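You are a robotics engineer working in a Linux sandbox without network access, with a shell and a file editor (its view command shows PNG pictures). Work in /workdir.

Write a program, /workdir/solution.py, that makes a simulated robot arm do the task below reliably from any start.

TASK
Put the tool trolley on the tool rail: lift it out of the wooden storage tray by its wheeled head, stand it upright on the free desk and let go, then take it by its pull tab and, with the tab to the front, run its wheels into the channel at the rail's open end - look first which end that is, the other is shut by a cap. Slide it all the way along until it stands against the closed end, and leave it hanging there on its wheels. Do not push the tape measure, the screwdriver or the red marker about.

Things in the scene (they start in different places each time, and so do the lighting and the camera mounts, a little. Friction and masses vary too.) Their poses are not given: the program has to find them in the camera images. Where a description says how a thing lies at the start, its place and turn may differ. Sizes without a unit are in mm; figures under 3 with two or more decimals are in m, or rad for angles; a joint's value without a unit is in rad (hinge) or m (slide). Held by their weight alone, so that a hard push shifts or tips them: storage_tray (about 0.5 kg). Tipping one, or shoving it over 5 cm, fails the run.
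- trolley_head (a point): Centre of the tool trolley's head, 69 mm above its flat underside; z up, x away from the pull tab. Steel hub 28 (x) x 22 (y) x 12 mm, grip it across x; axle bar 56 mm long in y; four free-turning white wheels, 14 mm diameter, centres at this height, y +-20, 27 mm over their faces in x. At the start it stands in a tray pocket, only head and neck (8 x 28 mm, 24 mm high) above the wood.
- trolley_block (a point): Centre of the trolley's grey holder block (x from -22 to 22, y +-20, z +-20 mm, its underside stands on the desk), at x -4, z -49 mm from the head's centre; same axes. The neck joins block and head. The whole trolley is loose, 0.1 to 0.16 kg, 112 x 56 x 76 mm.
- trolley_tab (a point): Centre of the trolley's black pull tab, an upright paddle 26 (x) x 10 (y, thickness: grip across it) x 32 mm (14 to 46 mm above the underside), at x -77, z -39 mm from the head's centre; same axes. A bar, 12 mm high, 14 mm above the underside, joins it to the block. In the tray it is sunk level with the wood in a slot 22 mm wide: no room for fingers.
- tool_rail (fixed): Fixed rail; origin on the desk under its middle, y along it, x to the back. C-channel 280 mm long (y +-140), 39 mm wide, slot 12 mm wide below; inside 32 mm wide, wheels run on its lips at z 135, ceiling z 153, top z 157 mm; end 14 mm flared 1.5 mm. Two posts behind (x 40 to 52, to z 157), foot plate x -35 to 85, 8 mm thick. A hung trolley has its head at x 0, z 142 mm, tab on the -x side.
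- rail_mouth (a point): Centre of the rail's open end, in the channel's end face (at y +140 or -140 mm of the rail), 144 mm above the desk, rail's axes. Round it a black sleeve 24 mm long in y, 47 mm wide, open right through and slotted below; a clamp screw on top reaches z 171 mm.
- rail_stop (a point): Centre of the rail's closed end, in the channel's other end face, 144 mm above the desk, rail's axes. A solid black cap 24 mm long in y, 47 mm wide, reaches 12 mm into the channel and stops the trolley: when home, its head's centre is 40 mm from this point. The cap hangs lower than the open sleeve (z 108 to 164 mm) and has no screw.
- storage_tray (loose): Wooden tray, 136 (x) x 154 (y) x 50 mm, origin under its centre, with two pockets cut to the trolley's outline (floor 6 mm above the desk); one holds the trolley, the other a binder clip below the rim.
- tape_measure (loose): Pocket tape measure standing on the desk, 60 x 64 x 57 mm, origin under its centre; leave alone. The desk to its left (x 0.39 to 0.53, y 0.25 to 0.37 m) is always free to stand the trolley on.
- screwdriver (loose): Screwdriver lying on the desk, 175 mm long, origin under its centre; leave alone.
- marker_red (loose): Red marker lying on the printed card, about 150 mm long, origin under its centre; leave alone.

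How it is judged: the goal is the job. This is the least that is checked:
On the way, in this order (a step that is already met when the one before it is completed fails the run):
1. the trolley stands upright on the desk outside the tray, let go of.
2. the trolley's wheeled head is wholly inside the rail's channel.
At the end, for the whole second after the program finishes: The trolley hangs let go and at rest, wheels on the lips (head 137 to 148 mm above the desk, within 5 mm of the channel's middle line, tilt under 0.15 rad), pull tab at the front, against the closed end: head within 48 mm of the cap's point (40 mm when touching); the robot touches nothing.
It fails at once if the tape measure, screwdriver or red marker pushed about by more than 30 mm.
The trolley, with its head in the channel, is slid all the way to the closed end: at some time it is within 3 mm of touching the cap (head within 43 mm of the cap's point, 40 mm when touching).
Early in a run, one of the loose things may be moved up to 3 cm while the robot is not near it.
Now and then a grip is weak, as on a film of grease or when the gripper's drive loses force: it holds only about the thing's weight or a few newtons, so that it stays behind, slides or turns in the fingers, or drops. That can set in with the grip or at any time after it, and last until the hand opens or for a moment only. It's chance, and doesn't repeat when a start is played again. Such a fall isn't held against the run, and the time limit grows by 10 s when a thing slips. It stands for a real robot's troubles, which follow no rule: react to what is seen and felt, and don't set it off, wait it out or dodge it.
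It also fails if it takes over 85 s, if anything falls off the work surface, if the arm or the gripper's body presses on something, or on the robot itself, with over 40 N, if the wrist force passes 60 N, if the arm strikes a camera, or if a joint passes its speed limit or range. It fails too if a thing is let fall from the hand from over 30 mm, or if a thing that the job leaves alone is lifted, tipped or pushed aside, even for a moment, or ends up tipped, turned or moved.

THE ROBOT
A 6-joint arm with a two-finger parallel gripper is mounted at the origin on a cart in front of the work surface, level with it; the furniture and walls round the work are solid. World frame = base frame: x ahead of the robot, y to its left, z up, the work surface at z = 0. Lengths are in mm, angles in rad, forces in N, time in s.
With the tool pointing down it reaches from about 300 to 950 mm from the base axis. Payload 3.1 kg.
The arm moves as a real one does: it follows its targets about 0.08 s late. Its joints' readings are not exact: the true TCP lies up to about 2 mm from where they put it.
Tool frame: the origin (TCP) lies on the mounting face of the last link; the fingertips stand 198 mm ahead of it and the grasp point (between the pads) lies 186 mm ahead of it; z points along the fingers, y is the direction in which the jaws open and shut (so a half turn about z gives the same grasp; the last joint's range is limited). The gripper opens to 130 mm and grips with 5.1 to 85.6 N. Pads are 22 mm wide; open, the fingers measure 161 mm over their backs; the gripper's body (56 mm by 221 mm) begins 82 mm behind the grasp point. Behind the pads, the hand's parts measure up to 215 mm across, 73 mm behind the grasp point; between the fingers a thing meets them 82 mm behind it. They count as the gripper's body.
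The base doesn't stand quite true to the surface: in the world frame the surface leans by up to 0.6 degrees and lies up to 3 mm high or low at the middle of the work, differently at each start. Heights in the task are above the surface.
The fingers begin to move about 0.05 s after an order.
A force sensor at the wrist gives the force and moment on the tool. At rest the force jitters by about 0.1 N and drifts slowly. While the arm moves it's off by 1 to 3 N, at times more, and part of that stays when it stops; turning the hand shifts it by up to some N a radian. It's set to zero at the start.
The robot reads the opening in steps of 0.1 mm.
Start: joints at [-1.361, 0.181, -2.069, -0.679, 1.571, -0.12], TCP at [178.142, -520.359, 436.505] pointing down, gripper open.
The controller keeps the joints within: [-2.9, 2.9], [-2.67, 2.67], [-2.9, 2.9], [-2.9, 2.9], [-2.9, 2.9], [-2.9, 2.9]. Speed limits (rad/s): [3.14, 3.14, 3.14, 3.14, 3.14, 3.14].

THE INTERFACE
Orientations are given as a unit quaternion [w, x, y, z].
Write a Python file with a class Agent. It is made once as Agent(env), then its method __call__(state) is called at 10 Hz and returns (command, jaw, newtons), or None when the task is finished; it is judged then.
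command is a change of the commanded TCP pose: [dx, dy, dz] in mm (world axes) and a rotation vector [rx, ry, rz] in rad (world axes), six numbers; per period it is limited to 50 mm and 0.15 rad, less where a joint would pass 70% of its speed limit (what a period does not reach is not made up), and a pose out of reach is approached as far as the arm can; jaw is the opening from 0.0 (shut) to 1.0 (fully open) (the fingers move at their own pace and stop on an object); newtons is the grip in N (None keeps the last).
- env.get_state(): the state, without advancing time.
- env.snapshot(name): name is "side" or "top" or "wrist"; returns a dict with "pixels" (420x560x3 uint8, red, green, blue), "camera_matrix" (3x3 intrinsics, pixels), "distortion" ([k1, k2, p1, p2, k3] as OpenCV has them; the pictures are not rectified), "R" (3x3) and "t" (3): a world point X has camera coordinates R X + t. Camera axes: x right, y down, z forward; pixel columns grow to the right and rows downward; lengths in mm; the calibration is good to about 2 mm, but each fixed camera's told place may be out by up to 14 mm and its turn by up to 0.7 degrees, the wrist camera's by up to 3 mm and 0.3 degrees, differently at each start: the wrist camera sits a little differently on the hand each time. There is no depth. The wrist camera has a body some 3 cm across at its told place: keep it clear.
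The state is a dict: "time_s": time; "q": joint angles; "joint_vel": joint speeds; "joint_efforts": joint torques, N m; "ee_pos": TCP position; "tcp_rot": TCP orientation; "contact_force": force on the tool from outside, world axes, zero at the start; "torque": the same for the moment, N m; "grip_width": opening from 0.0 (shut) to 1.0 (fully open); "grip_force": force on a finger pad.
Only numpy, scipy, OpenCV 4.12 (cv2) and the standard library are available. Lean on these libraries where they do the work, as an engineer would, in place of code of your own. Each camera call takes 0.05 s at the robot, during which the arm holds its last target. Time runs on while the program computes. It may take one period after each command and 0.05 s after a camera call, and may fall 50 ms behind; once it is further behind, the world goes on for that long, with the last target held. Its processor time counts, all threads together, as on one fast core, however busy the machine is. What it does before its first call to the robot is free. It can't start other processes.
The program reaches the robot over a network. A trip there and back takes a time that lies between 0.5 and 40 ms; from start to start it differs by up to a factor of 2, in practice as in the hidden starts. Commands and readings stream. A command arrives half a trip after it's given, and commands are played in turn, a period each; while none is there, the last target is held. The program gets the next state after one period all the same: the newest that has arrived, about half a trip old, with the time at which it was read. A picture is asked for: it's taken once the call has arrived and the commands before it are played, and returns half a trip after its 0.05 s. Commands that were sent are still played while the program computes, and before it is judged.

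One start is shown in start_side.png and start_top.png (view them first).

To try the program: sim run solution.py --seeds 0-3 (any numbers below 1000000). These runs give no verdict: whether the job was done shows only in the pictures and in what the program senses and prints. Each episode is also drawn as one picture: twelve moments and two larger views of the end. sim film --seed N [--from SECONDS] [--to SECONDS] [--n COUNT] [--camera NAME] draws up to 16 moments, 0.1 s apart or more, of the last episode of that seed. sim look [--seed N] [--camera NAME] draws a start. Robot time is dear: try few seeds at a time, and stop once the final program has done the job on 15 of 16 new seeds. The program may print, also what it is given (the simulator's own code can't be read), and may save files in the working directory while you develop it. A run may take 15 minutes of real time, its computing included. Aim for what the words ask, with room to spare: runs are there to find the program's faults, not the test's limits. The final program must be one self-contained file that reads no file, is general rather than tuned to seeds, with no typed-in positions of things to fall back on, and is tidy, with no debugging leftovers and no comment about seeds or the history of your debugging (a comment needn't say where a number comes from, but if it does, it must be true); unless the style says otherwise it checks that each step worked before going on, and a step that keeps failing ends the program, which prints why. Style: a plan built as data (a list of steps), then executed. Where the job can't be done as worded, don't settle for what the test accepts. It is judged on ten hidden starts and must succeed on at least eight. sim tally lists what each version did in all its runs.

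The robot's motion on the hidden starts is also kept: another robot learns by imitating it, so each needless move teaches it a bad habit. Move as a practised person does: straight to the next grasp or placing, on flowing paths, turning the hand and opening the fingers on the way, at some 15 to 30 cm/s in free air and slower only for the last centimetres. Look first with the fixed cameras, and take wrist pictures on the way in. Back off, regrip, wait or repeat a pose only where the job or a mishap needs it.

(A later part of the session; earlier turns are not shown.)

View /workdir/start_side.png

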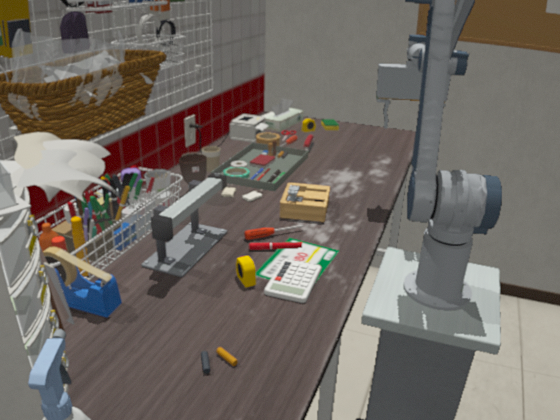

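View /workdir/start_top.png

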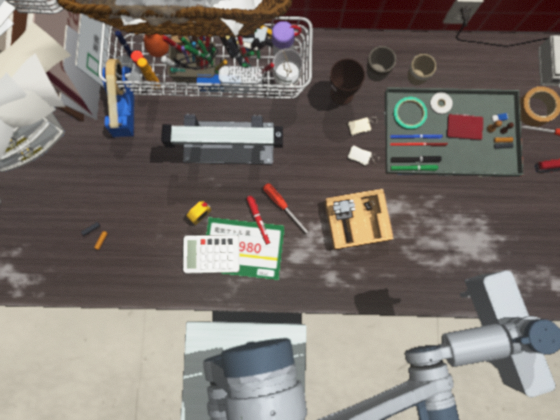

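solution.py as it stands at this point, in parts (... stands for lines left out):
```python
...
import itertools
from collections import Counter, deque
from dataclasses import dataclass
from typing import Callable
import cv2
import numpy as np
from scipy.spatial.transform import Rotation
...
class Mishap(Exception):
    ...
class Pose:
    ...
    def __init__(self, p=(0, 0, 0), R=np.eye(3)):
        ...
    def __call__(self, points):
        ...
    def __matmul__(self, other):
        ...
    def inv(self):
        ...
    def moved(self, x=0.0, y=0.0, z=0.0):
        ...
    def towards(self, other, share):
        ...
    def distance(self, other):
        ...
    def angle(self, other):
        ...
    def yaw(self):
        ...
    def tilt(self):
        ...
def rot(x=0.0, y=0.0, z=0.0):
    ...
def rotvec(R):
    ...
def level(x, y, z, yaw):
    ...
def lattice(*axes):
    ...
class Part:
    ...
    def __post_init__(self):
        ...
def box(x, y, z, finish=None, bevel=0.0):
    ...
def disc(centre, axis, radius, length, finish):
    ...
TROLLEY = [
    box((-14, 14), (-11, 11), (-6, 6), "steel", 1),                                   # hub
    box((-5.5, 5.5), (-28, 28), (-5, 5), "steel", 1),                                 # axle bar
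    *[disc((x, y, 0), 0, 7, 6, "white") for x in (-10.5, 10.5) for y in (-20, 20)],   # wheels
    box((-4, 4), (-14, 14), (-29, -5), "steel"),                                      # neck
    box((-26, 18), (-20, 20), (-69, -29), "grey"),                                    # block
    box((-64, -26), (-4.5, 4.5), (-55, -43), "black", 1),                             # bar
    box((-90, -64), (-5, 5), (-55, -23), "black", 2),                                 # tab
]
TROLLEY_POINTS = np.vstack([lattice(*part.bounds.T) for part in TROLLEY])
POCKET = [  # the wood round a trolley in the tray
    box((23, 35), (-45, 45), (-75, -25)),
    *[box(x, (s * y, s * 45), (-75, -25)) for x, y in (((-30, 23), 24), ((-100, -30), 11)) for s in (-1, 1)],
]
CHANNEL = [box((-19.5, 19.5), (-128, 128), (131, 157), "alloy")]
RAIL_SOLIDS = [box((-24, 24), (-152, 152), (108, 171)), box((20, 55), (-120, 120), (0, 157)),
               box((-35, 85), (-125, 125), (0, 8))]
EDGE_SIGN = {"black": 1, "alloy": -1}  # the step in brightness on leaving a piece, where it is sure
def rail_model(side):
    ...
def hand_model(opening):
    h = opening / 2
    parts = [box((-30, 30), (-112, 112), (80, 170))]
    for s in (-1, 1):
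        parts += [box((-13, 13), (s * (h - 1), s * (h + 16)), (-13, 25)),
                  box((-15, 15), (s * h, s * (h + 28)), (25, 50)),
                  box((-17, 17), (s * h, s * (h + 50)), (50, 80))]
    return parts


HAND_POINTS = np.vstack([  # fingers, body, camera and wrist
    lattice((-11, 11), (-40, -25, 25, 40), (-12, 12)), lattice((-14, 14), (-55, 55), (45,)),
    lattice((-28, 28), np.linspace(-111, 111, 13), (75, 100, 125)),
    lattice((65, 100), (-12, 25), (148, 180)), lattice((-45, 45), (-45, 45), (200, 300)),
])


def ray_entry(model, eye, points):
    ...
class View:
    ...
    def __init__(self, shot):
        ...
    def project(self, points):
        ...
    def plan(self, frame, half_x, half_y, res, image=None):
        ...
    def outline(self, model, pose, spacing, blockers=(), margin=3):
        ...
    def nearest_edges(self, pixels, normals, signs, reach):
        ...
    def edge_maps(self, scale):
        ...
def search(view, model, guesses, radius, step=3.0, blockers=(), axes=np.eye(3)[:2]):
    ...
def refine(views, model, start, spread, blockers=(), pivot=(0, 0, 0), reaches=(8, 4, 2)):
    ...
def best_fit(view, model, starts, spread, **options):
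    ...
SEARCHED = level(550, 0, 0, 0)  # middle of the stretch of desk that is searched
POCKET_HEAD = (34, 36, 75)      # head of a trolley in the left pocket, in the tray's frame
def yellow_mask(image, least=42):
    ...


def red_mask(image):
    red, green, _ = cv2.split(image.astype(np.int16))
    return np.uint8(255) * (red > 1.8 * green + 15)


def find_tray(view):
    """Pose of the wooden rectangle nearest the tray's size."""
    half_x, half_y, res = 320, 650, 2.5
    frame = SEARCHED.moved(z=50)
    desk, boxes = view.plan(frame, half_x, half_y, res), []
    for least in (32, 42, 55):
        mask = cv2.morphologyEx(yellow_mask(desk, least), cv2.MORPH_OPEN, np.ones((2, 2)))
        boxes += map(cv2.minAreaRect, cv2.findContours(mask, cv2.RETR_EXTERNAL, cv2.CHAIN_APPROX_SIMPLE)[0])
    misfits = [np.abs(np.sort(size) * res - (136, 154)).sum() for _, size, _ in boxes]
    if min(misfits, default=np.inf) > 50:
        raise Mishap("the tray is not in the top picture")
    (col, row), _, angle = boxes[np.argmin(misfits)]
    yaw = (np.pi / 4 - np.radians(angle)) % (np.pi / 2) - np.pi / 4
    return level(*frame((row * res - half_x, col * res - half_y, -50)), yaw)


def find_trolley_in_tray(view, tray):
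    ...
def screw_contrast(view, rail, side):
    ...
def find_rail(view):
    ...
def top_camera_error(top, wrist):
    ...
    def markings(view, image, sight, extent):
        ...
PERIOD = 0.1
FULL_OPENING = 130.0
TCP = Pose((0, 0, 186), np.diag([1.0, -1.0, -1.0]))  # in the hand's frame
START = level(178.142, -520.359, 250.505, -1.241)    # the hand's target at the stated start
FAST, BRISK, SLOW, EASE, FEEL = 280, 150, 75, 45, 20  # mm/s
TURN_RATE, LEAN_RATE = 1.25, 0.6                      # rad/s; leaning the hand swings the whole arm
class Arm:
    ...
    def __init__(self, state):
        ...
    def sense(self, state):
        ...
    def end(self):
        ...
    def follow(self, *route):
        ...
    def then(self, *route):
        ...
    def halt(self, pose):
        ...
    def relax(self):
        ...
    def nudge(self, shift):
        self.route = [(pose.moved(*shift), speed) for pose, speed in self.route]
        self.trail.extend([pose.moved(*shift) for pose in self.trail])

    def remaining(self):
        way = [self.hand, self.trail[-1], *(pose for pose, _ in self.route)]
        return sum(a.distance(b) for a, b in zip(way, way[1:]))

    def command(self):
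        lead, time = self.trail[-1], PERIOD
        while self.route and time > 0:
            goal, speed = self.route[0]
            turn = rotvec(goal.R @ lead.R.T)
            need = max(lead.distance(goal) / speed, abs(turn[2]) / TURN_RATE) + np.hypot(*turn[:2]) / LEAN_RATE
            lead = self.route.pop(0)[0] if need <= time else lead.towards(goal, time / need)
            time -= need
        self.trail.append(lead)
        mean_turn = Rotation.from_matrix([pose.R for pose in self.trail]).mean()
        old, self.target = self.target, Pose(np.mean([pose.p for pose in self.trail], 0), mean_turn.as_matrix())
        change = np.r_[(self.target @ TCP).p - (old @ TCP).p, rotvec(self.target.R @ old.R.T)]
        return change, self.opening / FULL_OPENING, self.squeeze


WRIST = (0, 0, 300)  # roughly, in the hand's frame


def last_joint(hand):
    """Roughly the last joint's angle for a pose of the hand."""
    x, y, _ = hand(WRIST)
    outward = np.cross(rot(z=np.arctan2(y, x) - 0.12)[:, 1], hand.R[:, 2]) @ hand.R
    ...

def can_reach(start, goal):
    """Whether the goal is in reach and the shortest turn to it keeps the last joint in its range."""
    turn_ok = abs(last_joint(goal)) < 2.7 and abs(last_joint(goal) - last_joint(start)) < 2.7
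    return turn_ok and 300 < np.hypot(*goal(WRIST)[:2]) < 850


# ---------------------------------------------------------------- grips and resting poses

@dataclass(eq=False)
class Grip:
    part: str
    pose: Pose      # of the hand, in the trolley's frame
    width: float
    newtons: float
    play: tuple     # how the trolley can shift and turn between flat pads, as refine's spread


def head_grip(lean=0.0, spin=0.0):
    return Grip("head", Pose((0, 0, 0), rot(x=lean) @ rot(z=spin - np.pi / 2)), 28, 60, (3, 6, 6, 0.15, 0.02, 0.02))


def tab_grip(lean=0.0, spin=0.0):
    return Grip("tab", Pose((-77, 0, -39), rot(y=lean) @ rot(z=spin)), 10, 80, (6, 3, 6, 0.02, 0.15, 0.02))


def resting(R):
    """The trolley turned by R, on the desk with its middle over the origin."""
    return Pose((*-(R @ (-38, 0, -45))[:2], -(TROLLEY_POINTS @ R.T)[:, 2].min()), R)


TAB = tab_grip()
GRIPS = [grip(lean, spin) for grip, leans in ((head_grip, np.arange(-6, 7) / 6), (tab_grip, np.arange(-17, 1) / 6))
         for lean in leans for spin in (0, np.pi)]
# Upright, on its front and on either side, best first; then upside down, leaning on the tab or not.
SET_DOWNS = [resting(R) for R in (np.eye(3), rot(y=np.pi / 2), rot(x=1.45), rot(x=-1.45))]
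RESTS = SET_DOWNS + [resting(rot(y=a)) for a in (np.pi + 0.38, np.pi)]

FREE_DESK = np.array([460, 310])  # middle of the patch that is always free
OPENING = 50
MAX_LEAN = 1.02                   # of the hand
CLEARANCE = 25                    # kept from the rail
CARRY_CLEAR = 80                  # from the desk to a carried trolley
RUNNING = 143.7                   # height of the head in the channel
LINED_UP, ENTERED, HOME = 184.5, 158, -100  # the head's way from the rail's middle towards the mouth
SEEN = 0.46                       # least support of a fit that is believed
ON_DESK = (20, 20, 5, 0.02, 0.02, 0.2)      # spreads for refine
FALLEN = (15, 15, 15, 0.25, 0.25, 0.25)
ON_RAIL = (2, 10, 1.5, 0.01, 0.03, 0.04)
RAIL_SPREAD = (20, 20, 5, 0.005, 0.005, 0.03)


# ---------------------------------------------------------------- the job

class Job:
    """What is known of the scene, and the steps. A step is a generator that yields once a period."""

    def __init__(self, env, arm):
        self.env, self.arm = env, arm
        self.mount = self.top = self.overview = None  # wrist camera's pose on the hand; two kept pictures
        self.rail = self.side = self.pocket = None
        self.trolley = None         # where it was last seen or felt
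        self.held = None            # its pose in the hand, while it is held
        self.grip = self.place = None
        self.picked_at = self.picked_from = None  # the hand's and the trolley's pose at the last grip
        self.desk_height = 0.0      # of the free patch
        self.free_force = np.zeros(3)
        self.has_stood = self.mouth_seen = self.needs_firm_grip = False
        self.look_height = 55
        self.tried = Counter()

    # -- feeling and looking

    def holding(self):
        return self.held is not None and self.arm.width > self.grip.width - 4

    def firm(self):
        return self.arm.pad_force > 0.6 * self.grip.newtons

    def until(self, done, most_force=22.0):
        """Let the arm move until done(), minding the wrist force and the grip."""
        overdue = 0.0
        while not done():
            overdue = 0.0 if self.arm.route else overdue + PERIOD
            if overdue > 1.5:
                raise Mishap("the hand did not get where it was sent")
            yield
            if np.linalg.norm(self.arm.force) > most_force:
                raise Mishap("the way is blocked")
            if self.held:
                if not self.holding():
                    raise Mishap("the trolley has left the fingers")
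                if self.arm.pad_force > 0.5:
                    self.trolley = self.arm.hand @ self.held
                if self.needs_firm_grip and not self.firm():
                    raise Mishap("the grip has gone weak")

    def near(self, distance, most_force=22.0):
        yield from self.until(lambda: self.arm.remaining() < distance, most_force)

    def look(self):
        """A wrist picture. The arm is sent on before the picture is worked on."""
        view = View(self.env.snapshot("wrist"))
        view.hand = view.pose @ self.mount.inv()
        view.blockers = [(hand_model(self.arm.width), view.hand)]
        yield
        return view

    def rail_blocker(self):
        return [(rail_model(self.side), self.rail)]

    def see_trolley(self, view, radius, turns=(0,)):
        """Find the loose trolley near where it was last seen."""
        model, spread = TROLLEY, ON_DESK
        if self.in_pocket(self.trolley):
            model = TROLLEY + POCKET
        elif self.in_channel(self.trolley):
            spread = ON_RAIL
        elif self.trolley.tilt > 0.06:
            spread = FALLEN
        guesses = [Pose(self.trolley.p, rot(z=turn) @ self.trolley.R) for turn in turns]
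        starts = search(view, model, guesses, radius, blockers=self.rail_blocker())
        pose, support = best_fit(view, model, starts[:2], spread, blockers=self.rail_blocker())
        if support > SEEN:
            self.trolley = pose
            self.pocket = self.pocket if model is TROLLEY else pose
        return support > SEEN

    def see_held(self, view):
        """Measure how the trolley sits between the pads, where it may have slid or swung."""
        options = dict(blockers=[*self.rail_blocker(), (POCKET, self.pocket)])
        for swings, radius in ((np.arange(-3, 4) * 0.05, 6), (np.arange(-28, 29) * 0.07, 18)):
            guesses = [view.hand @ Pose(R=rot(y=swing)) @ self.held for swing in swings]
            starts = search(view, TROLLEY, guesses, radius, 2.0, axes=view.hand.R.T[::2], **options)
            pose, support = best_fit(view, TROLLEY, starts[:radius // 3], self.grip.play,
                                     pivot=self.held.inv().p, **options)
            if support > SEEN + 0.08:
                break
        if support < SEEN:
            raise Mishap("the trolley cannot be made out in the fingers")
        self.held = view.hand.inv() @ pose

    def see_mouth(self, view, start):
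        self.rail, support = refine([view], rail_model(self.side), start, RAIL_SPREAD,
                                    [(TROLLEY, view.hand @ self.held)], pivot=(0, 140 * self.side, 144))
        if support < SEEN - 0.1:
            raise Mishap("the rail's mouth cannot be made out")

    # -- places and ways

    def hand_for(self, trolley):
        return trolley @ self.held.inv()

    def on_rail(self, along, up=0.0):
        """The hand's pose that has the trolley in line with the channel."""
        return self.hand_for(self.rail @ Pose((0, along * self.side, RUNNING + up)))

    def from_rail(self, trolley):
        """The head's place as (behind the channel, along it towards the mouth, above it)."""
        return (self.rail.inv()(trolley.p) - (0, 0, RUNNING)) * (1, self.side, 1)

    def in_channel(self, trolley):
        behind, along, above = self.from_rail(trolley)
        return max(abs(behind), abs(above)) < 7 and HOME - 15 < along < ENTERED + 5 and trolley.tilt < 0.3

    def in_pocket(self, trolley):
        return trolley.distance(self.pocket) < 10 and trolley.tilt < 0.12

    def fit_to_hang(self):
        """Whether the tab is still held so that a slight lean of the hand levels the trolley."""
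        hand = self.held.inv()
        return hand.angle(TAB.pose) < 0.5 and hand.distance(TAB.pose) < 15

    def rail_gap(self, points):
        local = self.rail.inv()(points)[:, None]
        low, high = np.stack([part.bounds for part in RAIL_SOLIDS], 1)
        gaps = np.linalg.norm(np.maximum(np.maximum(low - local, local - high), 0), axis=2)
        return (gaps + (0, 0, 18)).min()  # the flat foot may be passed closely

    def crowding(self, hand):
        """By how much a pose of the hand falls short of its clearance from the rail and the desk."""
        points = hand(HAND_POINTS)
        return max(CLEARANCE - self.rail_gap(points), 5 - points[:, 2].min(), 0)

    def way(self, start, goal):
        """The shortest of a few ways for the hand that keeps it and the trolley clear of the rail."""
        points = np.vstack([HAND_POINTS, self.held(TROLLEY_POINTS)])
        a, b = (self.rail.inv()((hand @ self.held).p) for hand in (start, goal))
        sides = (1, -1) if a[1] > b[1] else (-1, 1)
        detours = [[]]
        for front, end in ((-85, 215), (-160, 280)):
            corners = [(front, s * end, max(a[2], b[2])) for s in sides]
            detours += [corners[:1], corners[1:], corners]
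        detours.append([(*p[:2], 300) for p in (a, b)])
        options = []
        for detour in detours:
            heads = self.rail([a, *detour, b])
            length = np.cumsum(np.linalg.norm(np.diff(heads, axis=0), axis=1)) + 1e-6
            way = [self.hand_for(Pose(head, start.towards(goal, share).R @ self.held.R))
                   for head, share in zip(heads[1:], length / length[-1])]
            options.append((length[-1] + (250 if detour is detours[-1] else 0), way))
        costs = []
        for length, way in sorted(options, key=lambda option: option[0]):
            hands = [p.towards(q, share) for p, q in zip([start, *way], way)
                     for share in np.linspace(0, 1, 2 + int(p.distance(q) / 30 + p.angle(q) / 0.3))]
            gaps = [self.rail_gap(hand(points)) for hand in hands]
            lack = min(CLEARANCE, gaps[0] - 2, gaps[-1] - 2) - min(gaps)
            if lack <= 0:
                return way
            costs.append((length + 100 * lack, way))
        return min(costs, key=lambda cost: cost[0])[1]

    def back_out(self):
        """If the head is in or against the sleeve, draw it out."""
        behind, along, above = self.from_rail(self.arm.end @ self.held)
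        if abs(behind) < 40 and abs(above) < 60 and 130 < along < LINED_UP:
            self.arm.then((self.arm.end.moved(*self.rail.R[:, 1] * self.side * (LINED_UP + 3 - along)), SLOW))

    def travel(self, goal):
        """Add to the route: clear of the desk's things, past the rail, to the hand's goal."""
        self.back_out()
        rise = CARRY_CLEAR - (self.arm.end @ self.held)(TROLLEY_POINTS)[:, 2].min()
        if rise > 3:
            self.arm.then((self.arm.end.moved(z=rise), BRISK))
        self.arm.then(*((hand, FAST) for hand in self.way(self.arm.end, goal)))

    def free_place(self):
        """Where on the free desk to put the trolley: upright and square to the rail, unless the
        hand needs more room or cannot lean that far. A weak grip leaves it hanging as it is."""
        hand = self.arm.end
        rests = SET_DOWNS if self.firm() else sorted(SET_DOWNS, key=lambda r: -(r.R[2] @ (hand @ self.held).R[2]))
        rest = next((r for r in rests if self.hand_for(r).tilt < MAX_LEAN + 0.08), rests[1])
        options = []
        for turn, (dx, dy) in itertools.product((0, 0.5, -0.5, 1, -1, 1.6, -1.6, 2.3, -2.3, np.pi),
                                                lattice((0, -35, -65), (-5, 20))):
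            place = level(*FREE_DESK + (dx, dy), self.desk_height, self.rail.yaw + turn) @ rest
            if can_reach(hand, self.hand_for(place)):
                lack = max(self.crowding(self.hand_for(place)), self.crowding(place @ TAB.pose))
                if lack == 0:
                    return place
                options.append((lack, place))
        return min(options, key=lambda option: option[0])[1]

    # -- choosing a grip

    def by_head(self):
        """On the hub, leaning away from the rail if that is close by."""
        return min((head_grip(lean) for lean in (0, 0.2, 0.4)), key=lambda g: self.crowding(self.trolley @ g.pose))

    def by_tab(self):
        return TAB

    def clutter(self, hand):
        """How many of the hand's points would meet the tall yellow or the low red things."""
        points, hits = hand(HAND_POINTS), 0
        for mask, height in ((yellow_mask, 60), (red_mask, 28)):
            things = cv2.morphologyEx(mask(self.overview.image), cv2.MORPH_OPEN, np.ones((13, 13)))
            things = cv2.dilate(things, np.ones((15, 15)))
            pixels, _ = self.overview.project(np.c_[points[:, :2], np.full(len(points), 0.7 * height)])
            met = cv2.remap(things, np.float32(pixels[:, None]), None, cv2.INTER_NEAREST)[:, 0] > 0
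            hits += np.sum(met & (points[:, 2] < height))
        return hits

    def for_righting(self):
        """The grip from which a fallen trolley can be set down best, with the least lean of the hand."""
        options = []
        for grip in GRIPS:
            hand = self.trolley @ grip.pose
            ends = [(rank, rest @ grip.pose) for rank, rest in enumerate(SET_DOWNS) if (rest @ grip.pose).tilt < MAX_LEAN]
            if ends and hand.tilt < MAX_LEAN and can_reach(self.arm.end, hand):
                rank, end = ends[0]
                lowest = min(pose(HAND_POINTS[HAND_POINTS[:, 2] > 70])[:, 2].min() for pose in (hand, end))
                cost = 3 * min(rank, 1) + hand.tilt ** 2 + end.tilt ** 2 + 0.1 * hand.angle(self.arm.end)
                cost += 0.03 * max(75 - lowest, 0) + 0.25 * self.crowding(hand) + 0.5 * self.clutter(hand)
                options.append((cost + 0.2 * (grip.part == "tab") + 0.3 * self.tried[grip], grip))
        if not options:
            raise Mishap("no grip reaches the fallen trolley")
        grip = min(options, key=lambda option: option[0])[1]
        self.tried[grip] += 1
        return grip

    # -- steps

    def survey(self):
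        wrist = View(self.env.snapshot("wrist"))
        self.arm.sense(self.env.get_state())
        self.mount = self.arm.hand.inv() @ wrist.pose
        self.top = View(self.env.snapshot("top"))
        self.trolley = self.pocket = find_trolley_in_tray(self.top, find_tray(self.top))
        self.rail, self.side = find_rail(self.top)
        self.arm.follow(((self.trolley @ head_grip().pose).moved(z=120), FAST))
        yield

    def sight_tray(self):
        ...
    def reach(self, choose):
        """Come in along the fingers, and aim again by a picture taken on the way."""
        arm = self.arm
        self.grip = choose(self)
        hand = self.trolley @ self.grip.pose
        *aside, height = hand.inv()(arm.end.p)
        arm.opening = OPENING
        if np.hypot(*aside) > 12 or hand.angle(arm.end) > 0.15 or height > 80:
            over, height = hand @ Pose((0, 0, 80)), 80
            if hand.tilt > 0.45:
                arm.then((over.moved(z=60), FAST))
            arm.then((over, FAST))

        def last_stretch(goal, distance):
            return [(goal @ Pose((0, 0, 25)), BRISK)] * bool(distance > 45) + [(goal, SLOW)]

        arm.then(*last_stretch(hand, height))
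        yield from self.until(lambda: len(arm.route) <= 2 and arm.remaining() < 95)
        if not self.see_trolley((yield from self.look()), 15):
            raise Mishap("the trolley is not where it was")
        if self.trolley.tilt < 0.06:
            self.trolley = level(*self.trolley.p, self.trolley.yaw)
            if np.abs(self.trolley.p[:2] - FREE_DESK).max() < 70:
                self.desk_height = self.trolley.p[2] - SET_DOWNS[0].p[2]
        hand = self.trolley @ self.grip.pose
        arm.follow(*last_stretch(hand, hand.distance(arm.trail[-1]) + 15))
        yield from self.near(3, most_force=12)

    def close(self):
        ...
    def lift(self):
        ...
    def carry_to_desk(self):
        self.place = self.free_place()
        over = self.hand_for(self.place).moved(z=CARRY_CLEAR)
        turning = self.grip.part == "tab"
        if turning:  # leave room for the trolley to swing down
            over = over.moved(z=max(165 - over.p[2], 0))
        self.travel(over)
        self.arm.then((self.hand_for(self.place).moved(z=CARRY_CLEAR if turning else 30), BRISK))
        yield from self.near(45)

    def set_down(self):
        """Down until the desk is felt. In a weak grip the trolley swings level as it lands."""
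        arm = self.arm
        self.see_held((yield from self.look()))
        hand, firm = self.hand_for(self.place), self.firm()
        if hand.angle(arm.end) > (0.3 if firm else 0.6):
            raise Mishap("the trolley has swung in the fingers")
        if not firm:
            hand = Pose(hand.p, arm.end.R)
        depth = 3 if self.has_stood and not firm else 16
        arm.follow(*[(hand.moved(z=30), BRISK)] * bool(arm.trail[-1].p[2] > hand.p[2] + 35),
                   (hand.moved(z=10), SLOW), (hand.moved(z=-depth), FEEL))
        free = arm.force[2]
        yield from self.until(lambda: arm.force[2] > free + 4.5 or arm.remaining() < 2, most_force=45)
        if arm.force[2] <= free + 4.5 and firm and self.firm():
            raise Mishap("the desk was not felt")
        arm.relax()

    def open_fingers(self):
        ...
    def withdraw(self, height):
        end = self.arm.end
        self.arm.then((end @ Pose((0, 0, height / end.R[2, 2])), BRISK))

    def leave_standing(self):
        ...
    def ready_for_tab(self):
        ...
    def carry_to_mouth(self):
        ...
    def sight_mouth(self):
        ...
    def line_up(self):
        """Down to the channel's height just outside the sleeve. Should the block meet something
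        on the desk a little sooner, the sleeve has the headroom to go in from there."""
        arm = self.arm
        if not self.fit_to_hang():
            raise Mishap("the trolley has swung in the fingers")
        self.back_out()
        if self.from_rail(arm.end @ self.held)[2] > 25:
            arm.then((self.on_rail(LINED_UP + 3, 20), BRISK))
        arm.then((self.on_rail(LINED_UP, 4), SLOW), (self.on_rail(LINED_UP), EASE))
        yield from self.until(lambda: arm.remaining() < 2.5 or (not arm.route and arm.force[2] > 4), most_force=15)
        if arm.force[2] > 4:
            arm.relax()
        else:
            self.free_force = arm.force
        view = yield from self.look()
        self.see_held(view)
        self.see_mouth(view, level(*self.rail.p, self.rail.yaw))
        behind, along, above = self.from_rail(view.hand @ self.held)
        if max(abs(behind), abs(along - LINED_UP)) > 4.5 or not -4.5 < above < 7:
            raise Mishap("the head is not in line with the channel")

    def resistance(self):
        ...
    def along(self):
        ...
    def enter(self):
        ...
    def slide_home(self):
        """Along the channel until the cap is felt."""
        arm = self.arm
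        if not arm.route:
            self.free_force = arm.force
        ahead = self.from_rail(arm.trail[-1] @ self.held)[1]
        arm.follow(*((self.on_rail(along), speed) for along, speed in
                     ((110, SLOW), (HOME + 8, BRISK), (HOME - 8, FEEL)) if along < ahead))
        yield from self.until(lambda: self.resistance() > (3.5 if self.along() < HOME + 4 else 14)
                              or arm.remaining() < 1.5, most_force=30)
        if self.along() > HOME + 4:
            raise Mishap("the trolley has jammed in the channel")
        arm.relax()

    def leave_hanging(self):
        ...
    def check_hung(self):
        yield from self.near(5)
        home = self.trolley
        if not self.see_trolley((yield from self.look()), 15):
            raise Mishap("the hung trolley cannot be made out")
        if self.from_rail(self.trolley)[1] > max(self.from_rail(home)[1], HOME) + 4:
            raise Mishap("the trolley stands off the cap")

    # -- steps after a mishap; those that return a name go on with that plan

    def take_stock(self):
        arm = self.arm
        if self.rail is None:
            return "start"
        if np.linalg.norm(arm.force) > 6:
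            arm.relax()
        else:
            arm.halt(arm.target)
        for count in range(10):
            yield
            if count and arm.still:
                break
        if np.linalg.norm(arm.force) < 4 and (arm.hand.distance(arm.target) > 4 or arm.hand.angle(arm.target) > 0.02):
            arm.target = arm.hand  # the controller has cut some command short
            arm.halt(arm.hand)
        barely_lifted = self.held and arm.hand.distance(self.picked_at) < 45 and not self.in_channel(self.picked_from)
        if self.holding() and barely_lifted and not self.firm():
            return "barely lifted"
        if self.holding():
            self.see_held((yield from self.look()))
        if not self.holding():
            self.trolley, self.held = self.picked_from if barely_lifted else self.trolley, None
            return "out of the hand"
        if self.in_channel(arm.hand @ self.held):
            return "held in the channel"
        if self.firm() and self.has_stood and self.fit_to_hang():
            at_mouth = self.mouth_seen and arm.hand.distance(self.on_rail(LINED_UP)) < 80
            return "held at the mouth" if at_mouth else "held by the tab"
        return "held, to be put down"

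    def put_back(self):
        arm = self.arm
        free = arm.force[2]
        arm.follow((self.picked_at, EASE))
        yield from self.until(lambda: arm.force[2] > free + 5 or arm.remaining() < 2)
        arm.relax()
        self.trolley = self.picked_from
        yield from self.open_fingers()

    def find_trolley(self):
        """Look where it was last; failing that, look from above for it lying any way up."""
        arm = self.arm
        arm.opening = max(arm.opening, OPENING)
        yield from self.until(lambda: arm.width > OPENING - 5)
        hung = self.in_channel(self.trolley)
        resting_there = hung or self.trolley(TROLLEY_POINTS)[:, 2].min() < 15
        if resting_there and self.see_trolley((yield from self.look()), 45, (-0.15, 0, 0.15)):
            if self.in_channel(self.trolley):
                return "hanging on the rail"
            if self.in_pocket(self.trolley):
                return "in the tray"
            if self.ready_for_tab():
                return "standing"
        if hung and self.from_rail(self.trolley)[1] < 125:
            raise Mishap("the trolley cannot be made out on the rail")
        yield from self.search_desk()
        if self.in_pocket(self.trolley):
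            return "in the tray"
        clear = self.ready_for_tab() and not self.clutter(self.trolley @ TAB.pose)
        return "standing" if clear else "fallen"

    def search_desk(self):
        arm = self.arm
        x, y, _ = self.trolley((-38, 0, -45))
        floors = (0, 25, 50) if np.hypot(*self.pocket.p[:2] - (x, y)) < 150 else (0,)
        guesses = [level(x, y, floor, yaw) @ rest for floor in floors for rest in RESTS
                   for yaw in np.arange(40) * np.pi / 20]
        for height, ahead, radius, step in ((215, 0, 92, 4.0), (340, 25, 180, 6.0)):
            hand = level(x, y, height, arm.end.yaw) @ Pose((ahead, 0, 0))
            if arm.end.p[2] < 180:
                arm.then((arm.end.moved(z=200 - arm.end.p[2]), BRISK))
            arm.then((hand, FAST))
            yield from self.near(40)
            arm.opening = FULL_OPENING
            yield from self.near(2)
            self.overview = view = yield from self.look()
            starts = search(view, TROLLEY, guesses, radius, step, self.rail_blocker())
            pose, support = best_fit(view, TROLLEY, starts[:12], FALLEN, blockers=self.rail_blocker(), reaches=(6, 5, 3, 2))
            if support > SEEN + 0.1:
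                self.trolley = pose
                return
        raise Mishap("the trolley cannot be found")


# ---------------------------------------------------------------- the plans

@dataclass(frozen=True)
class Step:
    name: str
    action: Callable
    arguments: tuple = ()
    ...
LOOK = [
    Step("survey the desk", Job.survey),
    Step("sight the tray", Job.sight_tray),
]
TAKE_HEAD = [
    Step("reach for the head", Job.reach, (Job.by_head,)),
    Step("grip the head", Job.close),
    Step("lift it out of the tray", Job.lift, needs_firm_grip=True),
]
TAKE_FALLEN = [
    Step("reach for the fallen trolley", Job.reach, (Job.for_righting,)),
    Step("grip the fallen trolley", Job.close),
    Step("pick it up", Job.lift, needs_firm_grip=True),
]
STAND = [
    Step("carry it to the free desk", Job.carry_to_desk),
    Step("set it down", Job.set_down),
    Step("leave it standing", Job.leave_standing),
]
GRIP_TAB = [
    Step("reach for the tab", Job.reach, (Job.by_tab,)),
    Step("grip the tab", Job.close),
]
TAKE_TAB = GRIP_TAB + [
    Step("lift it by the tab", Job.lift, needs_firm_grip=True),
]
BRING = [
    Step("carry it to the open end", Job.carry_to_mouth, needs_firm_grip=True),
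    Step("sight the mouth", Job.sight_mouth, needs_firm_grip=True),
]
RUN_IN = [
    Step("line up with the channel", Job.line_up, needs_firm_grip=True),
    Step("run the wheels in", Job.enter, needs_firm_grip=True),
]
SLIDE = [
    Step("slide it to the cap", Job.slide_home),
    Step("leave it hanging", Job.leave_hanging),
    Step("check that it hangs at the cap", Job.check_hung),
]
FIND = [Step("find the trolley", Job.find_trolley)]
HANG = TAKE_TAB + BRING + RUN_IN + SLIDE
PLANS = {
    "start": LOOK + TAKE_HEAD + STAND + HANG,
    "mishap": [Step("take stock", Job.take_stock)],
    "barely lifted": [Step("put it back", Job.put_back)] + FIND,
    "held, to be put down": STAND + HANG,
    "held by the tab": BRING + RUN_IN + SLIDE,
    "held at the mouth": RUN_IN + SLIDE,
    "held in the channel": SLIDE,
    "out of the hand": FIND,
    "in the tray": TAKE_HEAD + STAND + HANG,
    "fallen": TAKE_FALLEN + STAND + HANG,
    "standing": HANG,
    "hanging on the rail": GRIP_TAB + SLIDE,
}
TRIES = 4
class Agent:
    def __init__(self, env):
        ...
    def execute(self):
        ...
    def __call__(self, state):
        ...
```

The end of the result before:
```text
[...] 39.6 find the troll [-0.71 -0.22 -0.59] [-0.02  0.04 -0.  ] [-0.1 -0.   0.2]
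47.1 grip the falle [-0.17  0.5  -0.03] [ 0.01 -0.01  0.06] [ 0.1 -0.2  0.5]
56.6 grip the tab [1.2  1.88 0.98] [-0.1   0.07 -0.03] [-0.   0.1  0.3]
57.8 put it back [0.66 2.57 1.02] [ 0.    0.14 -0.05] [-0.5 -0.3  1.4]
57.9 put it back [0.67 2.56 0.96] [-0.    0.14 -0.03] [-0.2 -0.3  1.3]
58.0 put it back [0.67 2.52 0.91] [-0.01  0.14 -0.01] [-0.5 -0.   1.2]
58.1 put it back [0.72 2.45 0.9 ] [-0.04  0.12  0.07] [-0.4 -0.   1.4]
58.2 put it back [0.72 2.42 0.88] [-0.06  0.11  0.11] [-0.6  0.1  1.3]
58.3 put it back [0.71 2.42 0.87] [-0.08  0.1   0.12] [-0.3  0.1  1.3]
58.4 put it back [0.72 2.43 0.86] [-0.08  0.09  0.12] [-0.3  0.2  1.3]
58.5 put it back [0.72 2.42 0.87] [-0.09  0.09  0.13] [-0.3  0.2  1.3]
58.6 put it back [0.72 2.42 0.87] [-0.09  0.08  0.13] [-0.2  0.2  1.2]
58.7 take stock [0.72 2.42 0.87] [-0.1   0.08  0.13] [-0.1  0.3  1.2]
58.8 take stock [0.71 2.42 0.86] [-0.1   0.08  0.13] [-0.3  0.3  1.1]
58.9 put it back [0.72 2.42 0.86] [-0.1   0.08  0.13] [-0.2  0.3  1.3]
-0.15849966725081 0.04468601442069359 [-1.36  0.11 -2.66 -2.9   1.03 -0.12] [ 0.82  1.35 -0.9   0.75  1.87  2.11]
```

```bash
cd /workdir; python3 - <<'E'
exec(open('solution.py').read());exec(open('dev/u.py').read())
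from scipy.optimize import least_squares
L=[]
for s in (3,4,7,8): L+=pickle.load(open('dev/d/r%d.pkl'%s,'rb'))[0][::4]
A=[];B=[];E=[]
for l in L:
    q=l['st']['q'];h=hand_of(l['st']);R=rot(z=q[0]);ph=q[1]-q[2]+q[3];d=lambda a:R@[np.sin(a),0,np.cos(a)]
    A.append(np.c_[[0,0,1],d(q[1]),d(q[1]-q[2]),R[:,1],d(ph),-h.R[:,2]]);B.append(h.p);E.append(d(ph)@h.R[:,2])
A=np.vstack(A);B=np.hstack(B);x=np.linalg.lstsq(A,B)[0];print(x,np.abs(A@x-B).max(),np.abs(E).max())
log=pickle.load(open('dev/d/r3.pkl','rb'))[0]
for l in log:
    if l['st']['q'][3]<-2.88 : h=hand_of(l['st']);print(round(l['st']['time_s'],1),h.p,round(h.tilt,2),l['st']['q']);break
E
```

```text
[240.78 469.37 349.15  65.92 190.   232.64] 8.526512829121202e-13 5.731639255916258e-16
52.9 [420.95 328.47  29.54] 0.84 [ 0.75  1.34 -2.42 -2.88  1.06  0.53]
```

```bash
cd /workdir; python3 - <<'E'
s=open('solution.py').read()
def rep(a,b):
    global s
    assert s.count(a)==1,a
    s=s.replace(a,b)
def between(a,b,new):
    global s
    i=s.index(a);j=s.index(b,i);s=s[:i]+new+s[j:]
between("WRIST = (0, 0, 300)","# ---------------------------------------------------------------- grips",'''def limiting_joints(hand):
    """Joints 3, 4 and 6, whose ranges limit the hand's poses. NaN when the pose is out of reach."""
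    shoulder_height, upper_arm, forearm, offset, wrist_link, tool = 240.8, 469.4, 349.2, 65.9, 190.0, 232.6
    wrist = hand((0, 0, tool))
    with np.errstate(invalid="ignore"):
        azimuth = np.arctan2(wrist[1], wrist[0]) - np.arcsin(offset / np.hypot(*wrist[:2]))
        ahead = np.array([np.cos(azimuth), np.sin(azimuth), 0])
        link = np.cross(np.cross((0, 0, 1), ahead), hand.R[:, 2])
        link /= np.linalg.norm(link)
        out, up = (wrist - wrist_link * link) @ ahead, wrist[2] - wrist_link * link[2] - shoulder_height
        bend = np.arccos((out ** 2 + up ** 2 - upper_arm ** 2 - forearm ** 2) / (2 * upper_arm * forearm))
    shoulder = np.arctan2(out, up) - np.arctan2(forearm * np.sin(bend), upper_arm + forearm * np.cos(bend))
    pitch = np.arctan2(link @ ahead, link[2]) % (2 * np.pi)
    return np.array([-bend, pitch - shoulder - bend, np.arctan2(link @ hand.R[:, 1], link @ hand.R[:, 0])])


def can_reach(start, goal):
    """Whether the goal, and the shortest turn to it, keep the joints within their ranges."""
    joints = limiting_joints(goal)
    return (np.abs(joints) < 2.75).all() and abs(joints[2] - limiting_joints(start)[2]) < 2.7


''')
rep('''    def command(self):
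        lead, time''','''    def within(self, distance):
        """Whether the hand is this near the route's end, or has come to rest almost so."""
        at_rest = self.still and not self.route and self.target.distance(self.end) < 0.01
        return self.remaining() < distance + 3 * at_rest

    def command(self):
        lead, time''')
rep("lambda: self.arm.remaining() < distance, most_force","lambda: self.arm.within(distance), most_force")
s=s.replace("or arm.remaining() < 2,","or arm.within(2),").replace("or arm.remaining() < 2)","or arm.within(2))").replace("lambda: arm.remaining() < 2.5 or","lambda: arm.within(2.5) or").replace("or arm.remaining() < 1.5,","or arm.within(1.5),")
rep("arm.hand.distance(arm.target) > 4 or","arm.hand.distance(arm.target) > 2.5 or")
between("def head_grip(","FREE_DESK = ",'''def head_grip(lean=0.0, spin=0.0):
    pose = Pose(R=rot(x=lean) @ rot(z=spin - np.pi / 2)) @ Pose((0, 0, -3))
    return Grip("head", pose, 28, 60, (3, 6, 6, 0.15, 0.02, 0.02))


def tab_grip(lean=0.0, spin=0.0):
    return Grip("tab", Pose((-77, 0, -39), rot(y=lean) @ rot(z=spin)), 10, 80, (6, 3, 6, 0.02, 0.15, 0.02))


def tab_edge_grip(lean, spin):
    """Across the tab's top and bottom edges, for a trolley on its side."""
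    R = rot(z=lean) @ rot(x=-np.pi / 2) @ rot(z=spin)
    return Grip("tab's edges", Pose((-78, 0, -39), R), 32, 80, (6, 6, 3, 0.02, 0.02, 0.15))


def resting(R):
    """The trolley turned by R, on the desk with its middle over the origin."""
    return Pose((*-(R @ MIDDLE)[:2], -(TROLLEY_POINTS @ R.T)[:, 2].min()), R)


MIDDLE = (-38, 0, -45)
TAB = tab_grip()
GRIPS = [grip(lean / 6, spin) for spin in (0, np.pi)
         for grip, leans in ((head_grip, range(-11, 12)), (tab_grip, range(-17, 1)), (tab_edge_grip, range(-3, 23)))
         for lean in leans]
UPRIGHT = resting(np.eye(3))
SET_DOWNS = {  # how the trolley can be set down, each with the grip that takes it on from there
    UPRIGHT: TAB,
    resting(rot(y=1.67)): tab_grip(-2 / 3),
    resting(rot(x=1.45)): head_grip(-2 / 3),
    resting(rot(x=-1.45)): head_grip(2 / 3),
}
RESTS = [*SET_DOWNS, resting(rot(y=np.pi + 0.38)), resting(rot(y=np.pi))]  # the last two upside down

''')
rep("MAX_LEAN = 1.02  ","MAX_LEAN = 1.05  ")
rep("SET_DOWNS[0].p[2]","UPRIGHT.p[2]")
rep("lattice((-14, 14), (-55, 55), (45,)),","lattice((-14, 14), (-55, -25, 25, 55), (35, 55)),")
rep("(75, 100, 125)","(75, 100, 130, 160)")
between("    def free_place(self):","    # -- choosing",'''    def free_place(self):
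        """Where on the free desk to put the trolley: upright and square to the rail, unless the
        hand needs more room or cannot lean that far."""
        rests = sorted(SET_DOWNS, key=lambda rest: (rest is not UPRIGHT) * self.hand_for(rest).tilt)
        lean = MAX_LEAN + 0.05 if self.firm() else MAX_LEAN - 0.3
        options = []
        for rank, rest in enumerate(rest for rest in rests if self.hand_for(rest).tilt < lean or rest is rests[1]):
            for turn, shift in itertools.product((0, 0.5, -0.5, 1, -1, 1.6, -1.6, 2.3, -2.3, np.pi),
                                                 lattice((0, -35, -65), (-5, 20))):
                place = level(*FREE_DESK + shift, self.desk_height, self.rail.yaw + turn) @ rest
                hand, next_hand = self.hand_for(place), place @ SET_DOWNS[rest].pose
                if can_reach(self.arm.end, hand) and can_reach(hand, next_hand):
                    lack = max(self.crowding(hand), self.crowding(next_hand))
                    if lack == 0:
                        return place
                    options.append((lack + 10 * rank, place))
            if any(lack < 12 for lack, _ in options):
                break
        if not options:
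            raise Mishap("no place on the free desk is in reach")
        return min(options, key=lambda option: option[0])[1]

''')
between("    def clutter(self, hand):","    # -- steps\n",'''    def clutter(self, hand):
        """How many of the hand's points would meet the tall yellow or the low red things."""
        view, masks = self.overview
        points, hits = hand(HAND_POINTS), 0
        for height, mask in masks.items():
            pixels, _ = view.project(np.c_[points[:, :2], np.full(len(points), 0.7 * height)])
            met = cv2.remap(mask, np.float32(pixels[:, None]), None, cv2.INTER_NEAREST)[:, 0] > 0
            hits += np.sum(met & (points[:, 2] < height))
        return hits

    def for_righting(self):
        """The grip on a fallen trolley that leaves room and stands it up with the least lean.
        Failing that, one to bring it to the free desk."""
        if self.picked_at and self.arm.end.distance(self.picked_at) < 8 and self.trolley.distance(self.picked_from) < 8:
            return self.grip
        options = []
        for grip in GRIPS:
            hand = self.trolley @ grip.pose
            if hand.tilt > MAX_LEAN or not can_reach(self.arm.end, hand):
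                continue
            passed = [(hand @ Pose((0, 0, back))).moved(z=up) for back in (0, 40, 80) for up in (0, 40, 80, 120)]
            crowding = max(map(self.crowding, passed))
            ends = [end for end in (rest @ grip.pose for rest in SET_DOWNS) if end.tilt < MAX_LEAN]
            if ends and crowding < CLEARANCE - 10 and hand(HAND_POINTS)[:, 2].min() > 3:
                stands = (UPRIGHT @ grip.pose).tilt < MAX_LEAN
                end = ends[0] if stands else min(ends, key=lambda pose: pose.tilt)
                lowest = min(pose(HAND_POINTS[HAND_POINTS[:, 2] > 70])[:, 2].min() for pose in (hand, end))
                cost = 4 * (not stands) + hand.tilt ** 2 + 1.5 * end.tilt ** 2 + 0.1 * hand.angle(self.arm.end)
                cost += 0.03 * max(75 - lowest, 0) + 0.1 * crowding + 0.7 * self.clutter(hand)
                options.append((cost + 0.2 * (grip.part != "head") + 0.3 * self.tried[grip], grip))
        if not options:
            raise Mishap("no grip reaches the fallen trolley")
        grip = min(options, key=lambda option: option[0])[1]
        self.tried[grip] += 1
        return grip

''')
rep('''        arm.opening = OPENING
        if np.hypot(*aside) > 12 or hand.angle(arm.end) > 0.15 or height > 80:
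            over, height = hand @ Pose((0, 0, 80)), 80
            if hand.tilt > 0.45:
                arm.then((over.moved(z=60), FAST))
''','''        arm.opening = OPENING
        if np.hypot(*aside) > 12 or hand.angle(arm.end) > 0.15 or height > 80:
            over, height = hand @ Pose((0, 0, 80)), 80
            if choose is Job.for_righting:  # turn the hand above the rail's height
                self.rise_to(ABOVE_RAIL)
                arm.then((over.moved(z=max(ABOVE_RAIL - over.p[2], 0)), FAST))
''')
rep('''    def travel(self, goal):''','''    def rise_to(self, height):
        end = self.arm.end
        if end.p[2] < height - 5:
            self.arm.then((end.moved(z=height - end.p[2]), BRISK))

    def travel(self, goal):''')
rep('''        rise = CARRY_CLEAR - (self.arm.end @ self.held)(TROLLEY_POINTS)[:, 2].min()
        if rise > 3:
            self.arm.then((self.arm.end.moved(z=rise), BRISK))
''','''        end = self.arm.end
        self.rise_to(end.p[2] + CARRY_CLEAR - (end @ self.held)(TROLLEY_POINTS)[:, 2].min())
''')
rep("RUNNING = 143.7 ","ABOVE_RAIL = 200                  # height of the grasp point at which the hand clears the rail\nRUNNING = 143.7 ")
rep('turning = self.grip.part == "tab"','turning = self.grip.part != "head"')
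between("    def find_trolley(self):","# ---------------------------------------------------------------- the plans",'''    def find_trolley(self):
        """Look where it was last; failing that, look from above for it lying any way up."""
        arm = self.arm
        arm.opening = max(arm.opening, OPENING)
        yield from self.until(lambda: arm.width > OPENING - 5)
        on_rail, seen = self.in_channel(self.trolley), False
        if on_rail or self.trolley(TROLLEY_POINTS)[:, 2].min() < 15:
            view = yield from self.look()
            seen = self.see_trolley(view, 45, (-0.15, 0, 0.15))
        if not seen and on_rail and self.from_rail(self.trolley)[1] < 125:
            raise Mishap("the trolley cannot be made out on the rail")
        if not seen:
            view = yield from self.search_desk()
        self.overview = view, {height: obstacles(mask(view.image)) for height, mask in ((60, yellow_mask), (28, red_mask))}
        if self.in_channel(self.trolley):
            return "hanging on the rail"
        if self.in_pocket(self.trolley):
            return "in the tray"
        return "standing" if self.ready_for_tab() and not self.clutter(self.trolley @ TAB.pose) else "fallen"

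    def search_desk(self):
        arm = self.arm
        x, y, _ = self.trolley(MIDDLE)
        guesses = [level(x, y, 0, yaw) @ rest for rest in RESTS for yaw in np.arange(40) * np.pi / 20]
        if np.hypot(*self.pocket.p[:2] - (x, y)) < 170:  # it may be on the tray, or part way into a pocket
            guesses += [guess.moved(z=50) for guess in guesses[:160]] + [guess.moved(z=25) for guess in guesses[:40]]
        for height, radius, step in ((240, 120, 4.0), (360, 200, 5.0)):
            self.rise_to(ABOVE_RAIL)
            arm.then((level(x, y, height, arm.end.yaw) @ Pose((20, 0, 0)), FAST))
            yield from self.near(40)
            arm.opening = FULL_OPENING
            yield from self.near(2)
            view = yield from self.look()
            self.see_rail(view)
            starts = search(view, TROLLEY, guesses, radius, step, self.rail_blocker())
            pose, support = best_fit(view, TROLLEY, starts[:15], FALLEN, blockers=self.rail_blocker(), reaches=(6, 5, 3, 2))
            if support > SEEN + 0.1:
                self.trolley = pose
                return view
        raise Mishap("the trolley cannot be found")


''')
rep('''    # -- places and ways
''','''    def see_rail(self, view):
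        """Correct the top camera's idea of the rail by as much of it as is in view."""
        if not self.mouth_seen:
            starts = [self.rail @ Pose((x, 0, 0)) for x in (-12, -6, 0, 6, 12)]
            rail, support = best_fit(view, rail_model(self.side), starts, (10, 8, 2, 0.005, 0.005, 0.02), reaches=(12, 6, 3))
            self.rail = rail if support > SEEN + 0.1 else self.rail

    # -- places and ways
''')
rep('''def find_tray(view):''','''def obstacles(mask):
    """A colour mask of a wrist picture without its thin marks, and widened a little."""
    return cv2.dilate(cv2.morphologyEx(mask, cv2.MORPH_OPEN, np.ones((13, 13))), np.ones((15, 15)))


def find_tray(view):''')
rep("        self.mount = self.top = self.overview = None  # wrist camera's pose on the hand; two kept pictures\n","        self.mount = None           # the wrist camera's pose on the hand\n        self.top = None             # the first top picture\n        self.overview = None        # a wrist picture of a mishap, and its obstacle masks by height\n")
rep("TRIES = 4","TRIES = 5")
open('solution.py','w').write(s)
E
python3 - <<'E'
exec(open('solution.py').read());exec(open('dev/u.py').read())
log=pickle.load(open('dev/d/r3.pkl','rb'))[0]
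print(np.abs([limiting_joints(hand_of(l['st']))-l['st']['q'][[2,3,5]] for l in log]).max(0))
# offline: share of fallen poses near the carry path for which a grip exists
class A: end=level(480,0,240,-1.6)
class V:
    def project(s,p): return np.zeros((len(p),2)),0
rng=np.random.default_rng(0)
for d in (70,100,140):
  res=Counter()
  for k in range(60):
    j=Job(None,A());j.rail=level(560,50,0,0);j.side=1;j.overview=(V(),{})
    r=k%6;j.trolley=level(560-d,rng.uniform(-100,200),0,rng.uniform(-1,1)*(.5 if r in(0,2,3) else 3))@RESTS[r];j.arm.end=level(*j.trolley.p[:2],240,-1.6)
    t=time.time()
    try:
        g=j.for_righting();j.grip=g;j.held=g.pose.inv();j.arm.end=j.trolley@g.pose;j.arm.pad_force=80;p=j.free_place();res[r,g.part,'up' if p.tilt<.1 else 'lie']+=1
    except Mishap as e: res[r,str(e)[:8]]+=1
  print(d,sorted(res.items()),time.time()-t)
E
```

```text
[0. 0. 0.]
70 [((0, 'no place'), 1), ((0, 'tab', 'lie'), 4), ((0, 'tab', 'up'), 5), ((1, 'no grip '), 3), ((1, 'no place'), 1), ((1, 'tab', 'lie'), 1), ((1, 'tab', 'up'), 2), ((1, "tab's edges", 'lie'), 3), ((2, "tab's edges", 'lie'), 10), ((3, 'head', 'up'), 1), ((3, "tab's edges", 'lie'), 9), ((4, 'no grip '), 9), ((4, 'tab', 'lie'), 1), ((5, 'no grip '), 6), ((5, 'tab', 'lie'), 4)] 0.012709617614746094
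100 [((0, 'tab', 'lie'), 1), ((0, 'tab', 'up'), 9), ((1, 'no place'), 1), ((1, 'tab', 'lie'), 5), ((1, "tab's edges", 'lie'), 4), ((2, 'no grip '), 1), ((2, "tab's edges", 'lie'), 9), ((3, 'head', 'up'), 2), ((3, "tab's edges", 'lie'), 8), ((4, 'no grip '), 9), ((4, 'tab', 'lie'), 1), ((5, 'no grip '), 7), ((5, 'tab', 'lie'), 3)] 0.0014657974243164062
140 [((0, 'head', 'up'), 1), ((0, 'no grip '), 3), ((0, 'tab', 'up'), 6), ((1, 'tab', 'lie'), 5), ((1, "tab's edges", 'lie'), 5), ((2, 'head', 'up'), 2), ((2, "tab's edges", 'lie'), 8), ((3, 'head', 'up'), 6), ((3, "tab's edges", 'lie'), 4), ((4, 'no grip '), 10), ((5, 'no grip '), 8), ((5, 'tab', 'lie'), 2)] 0.0047647953033447266
```

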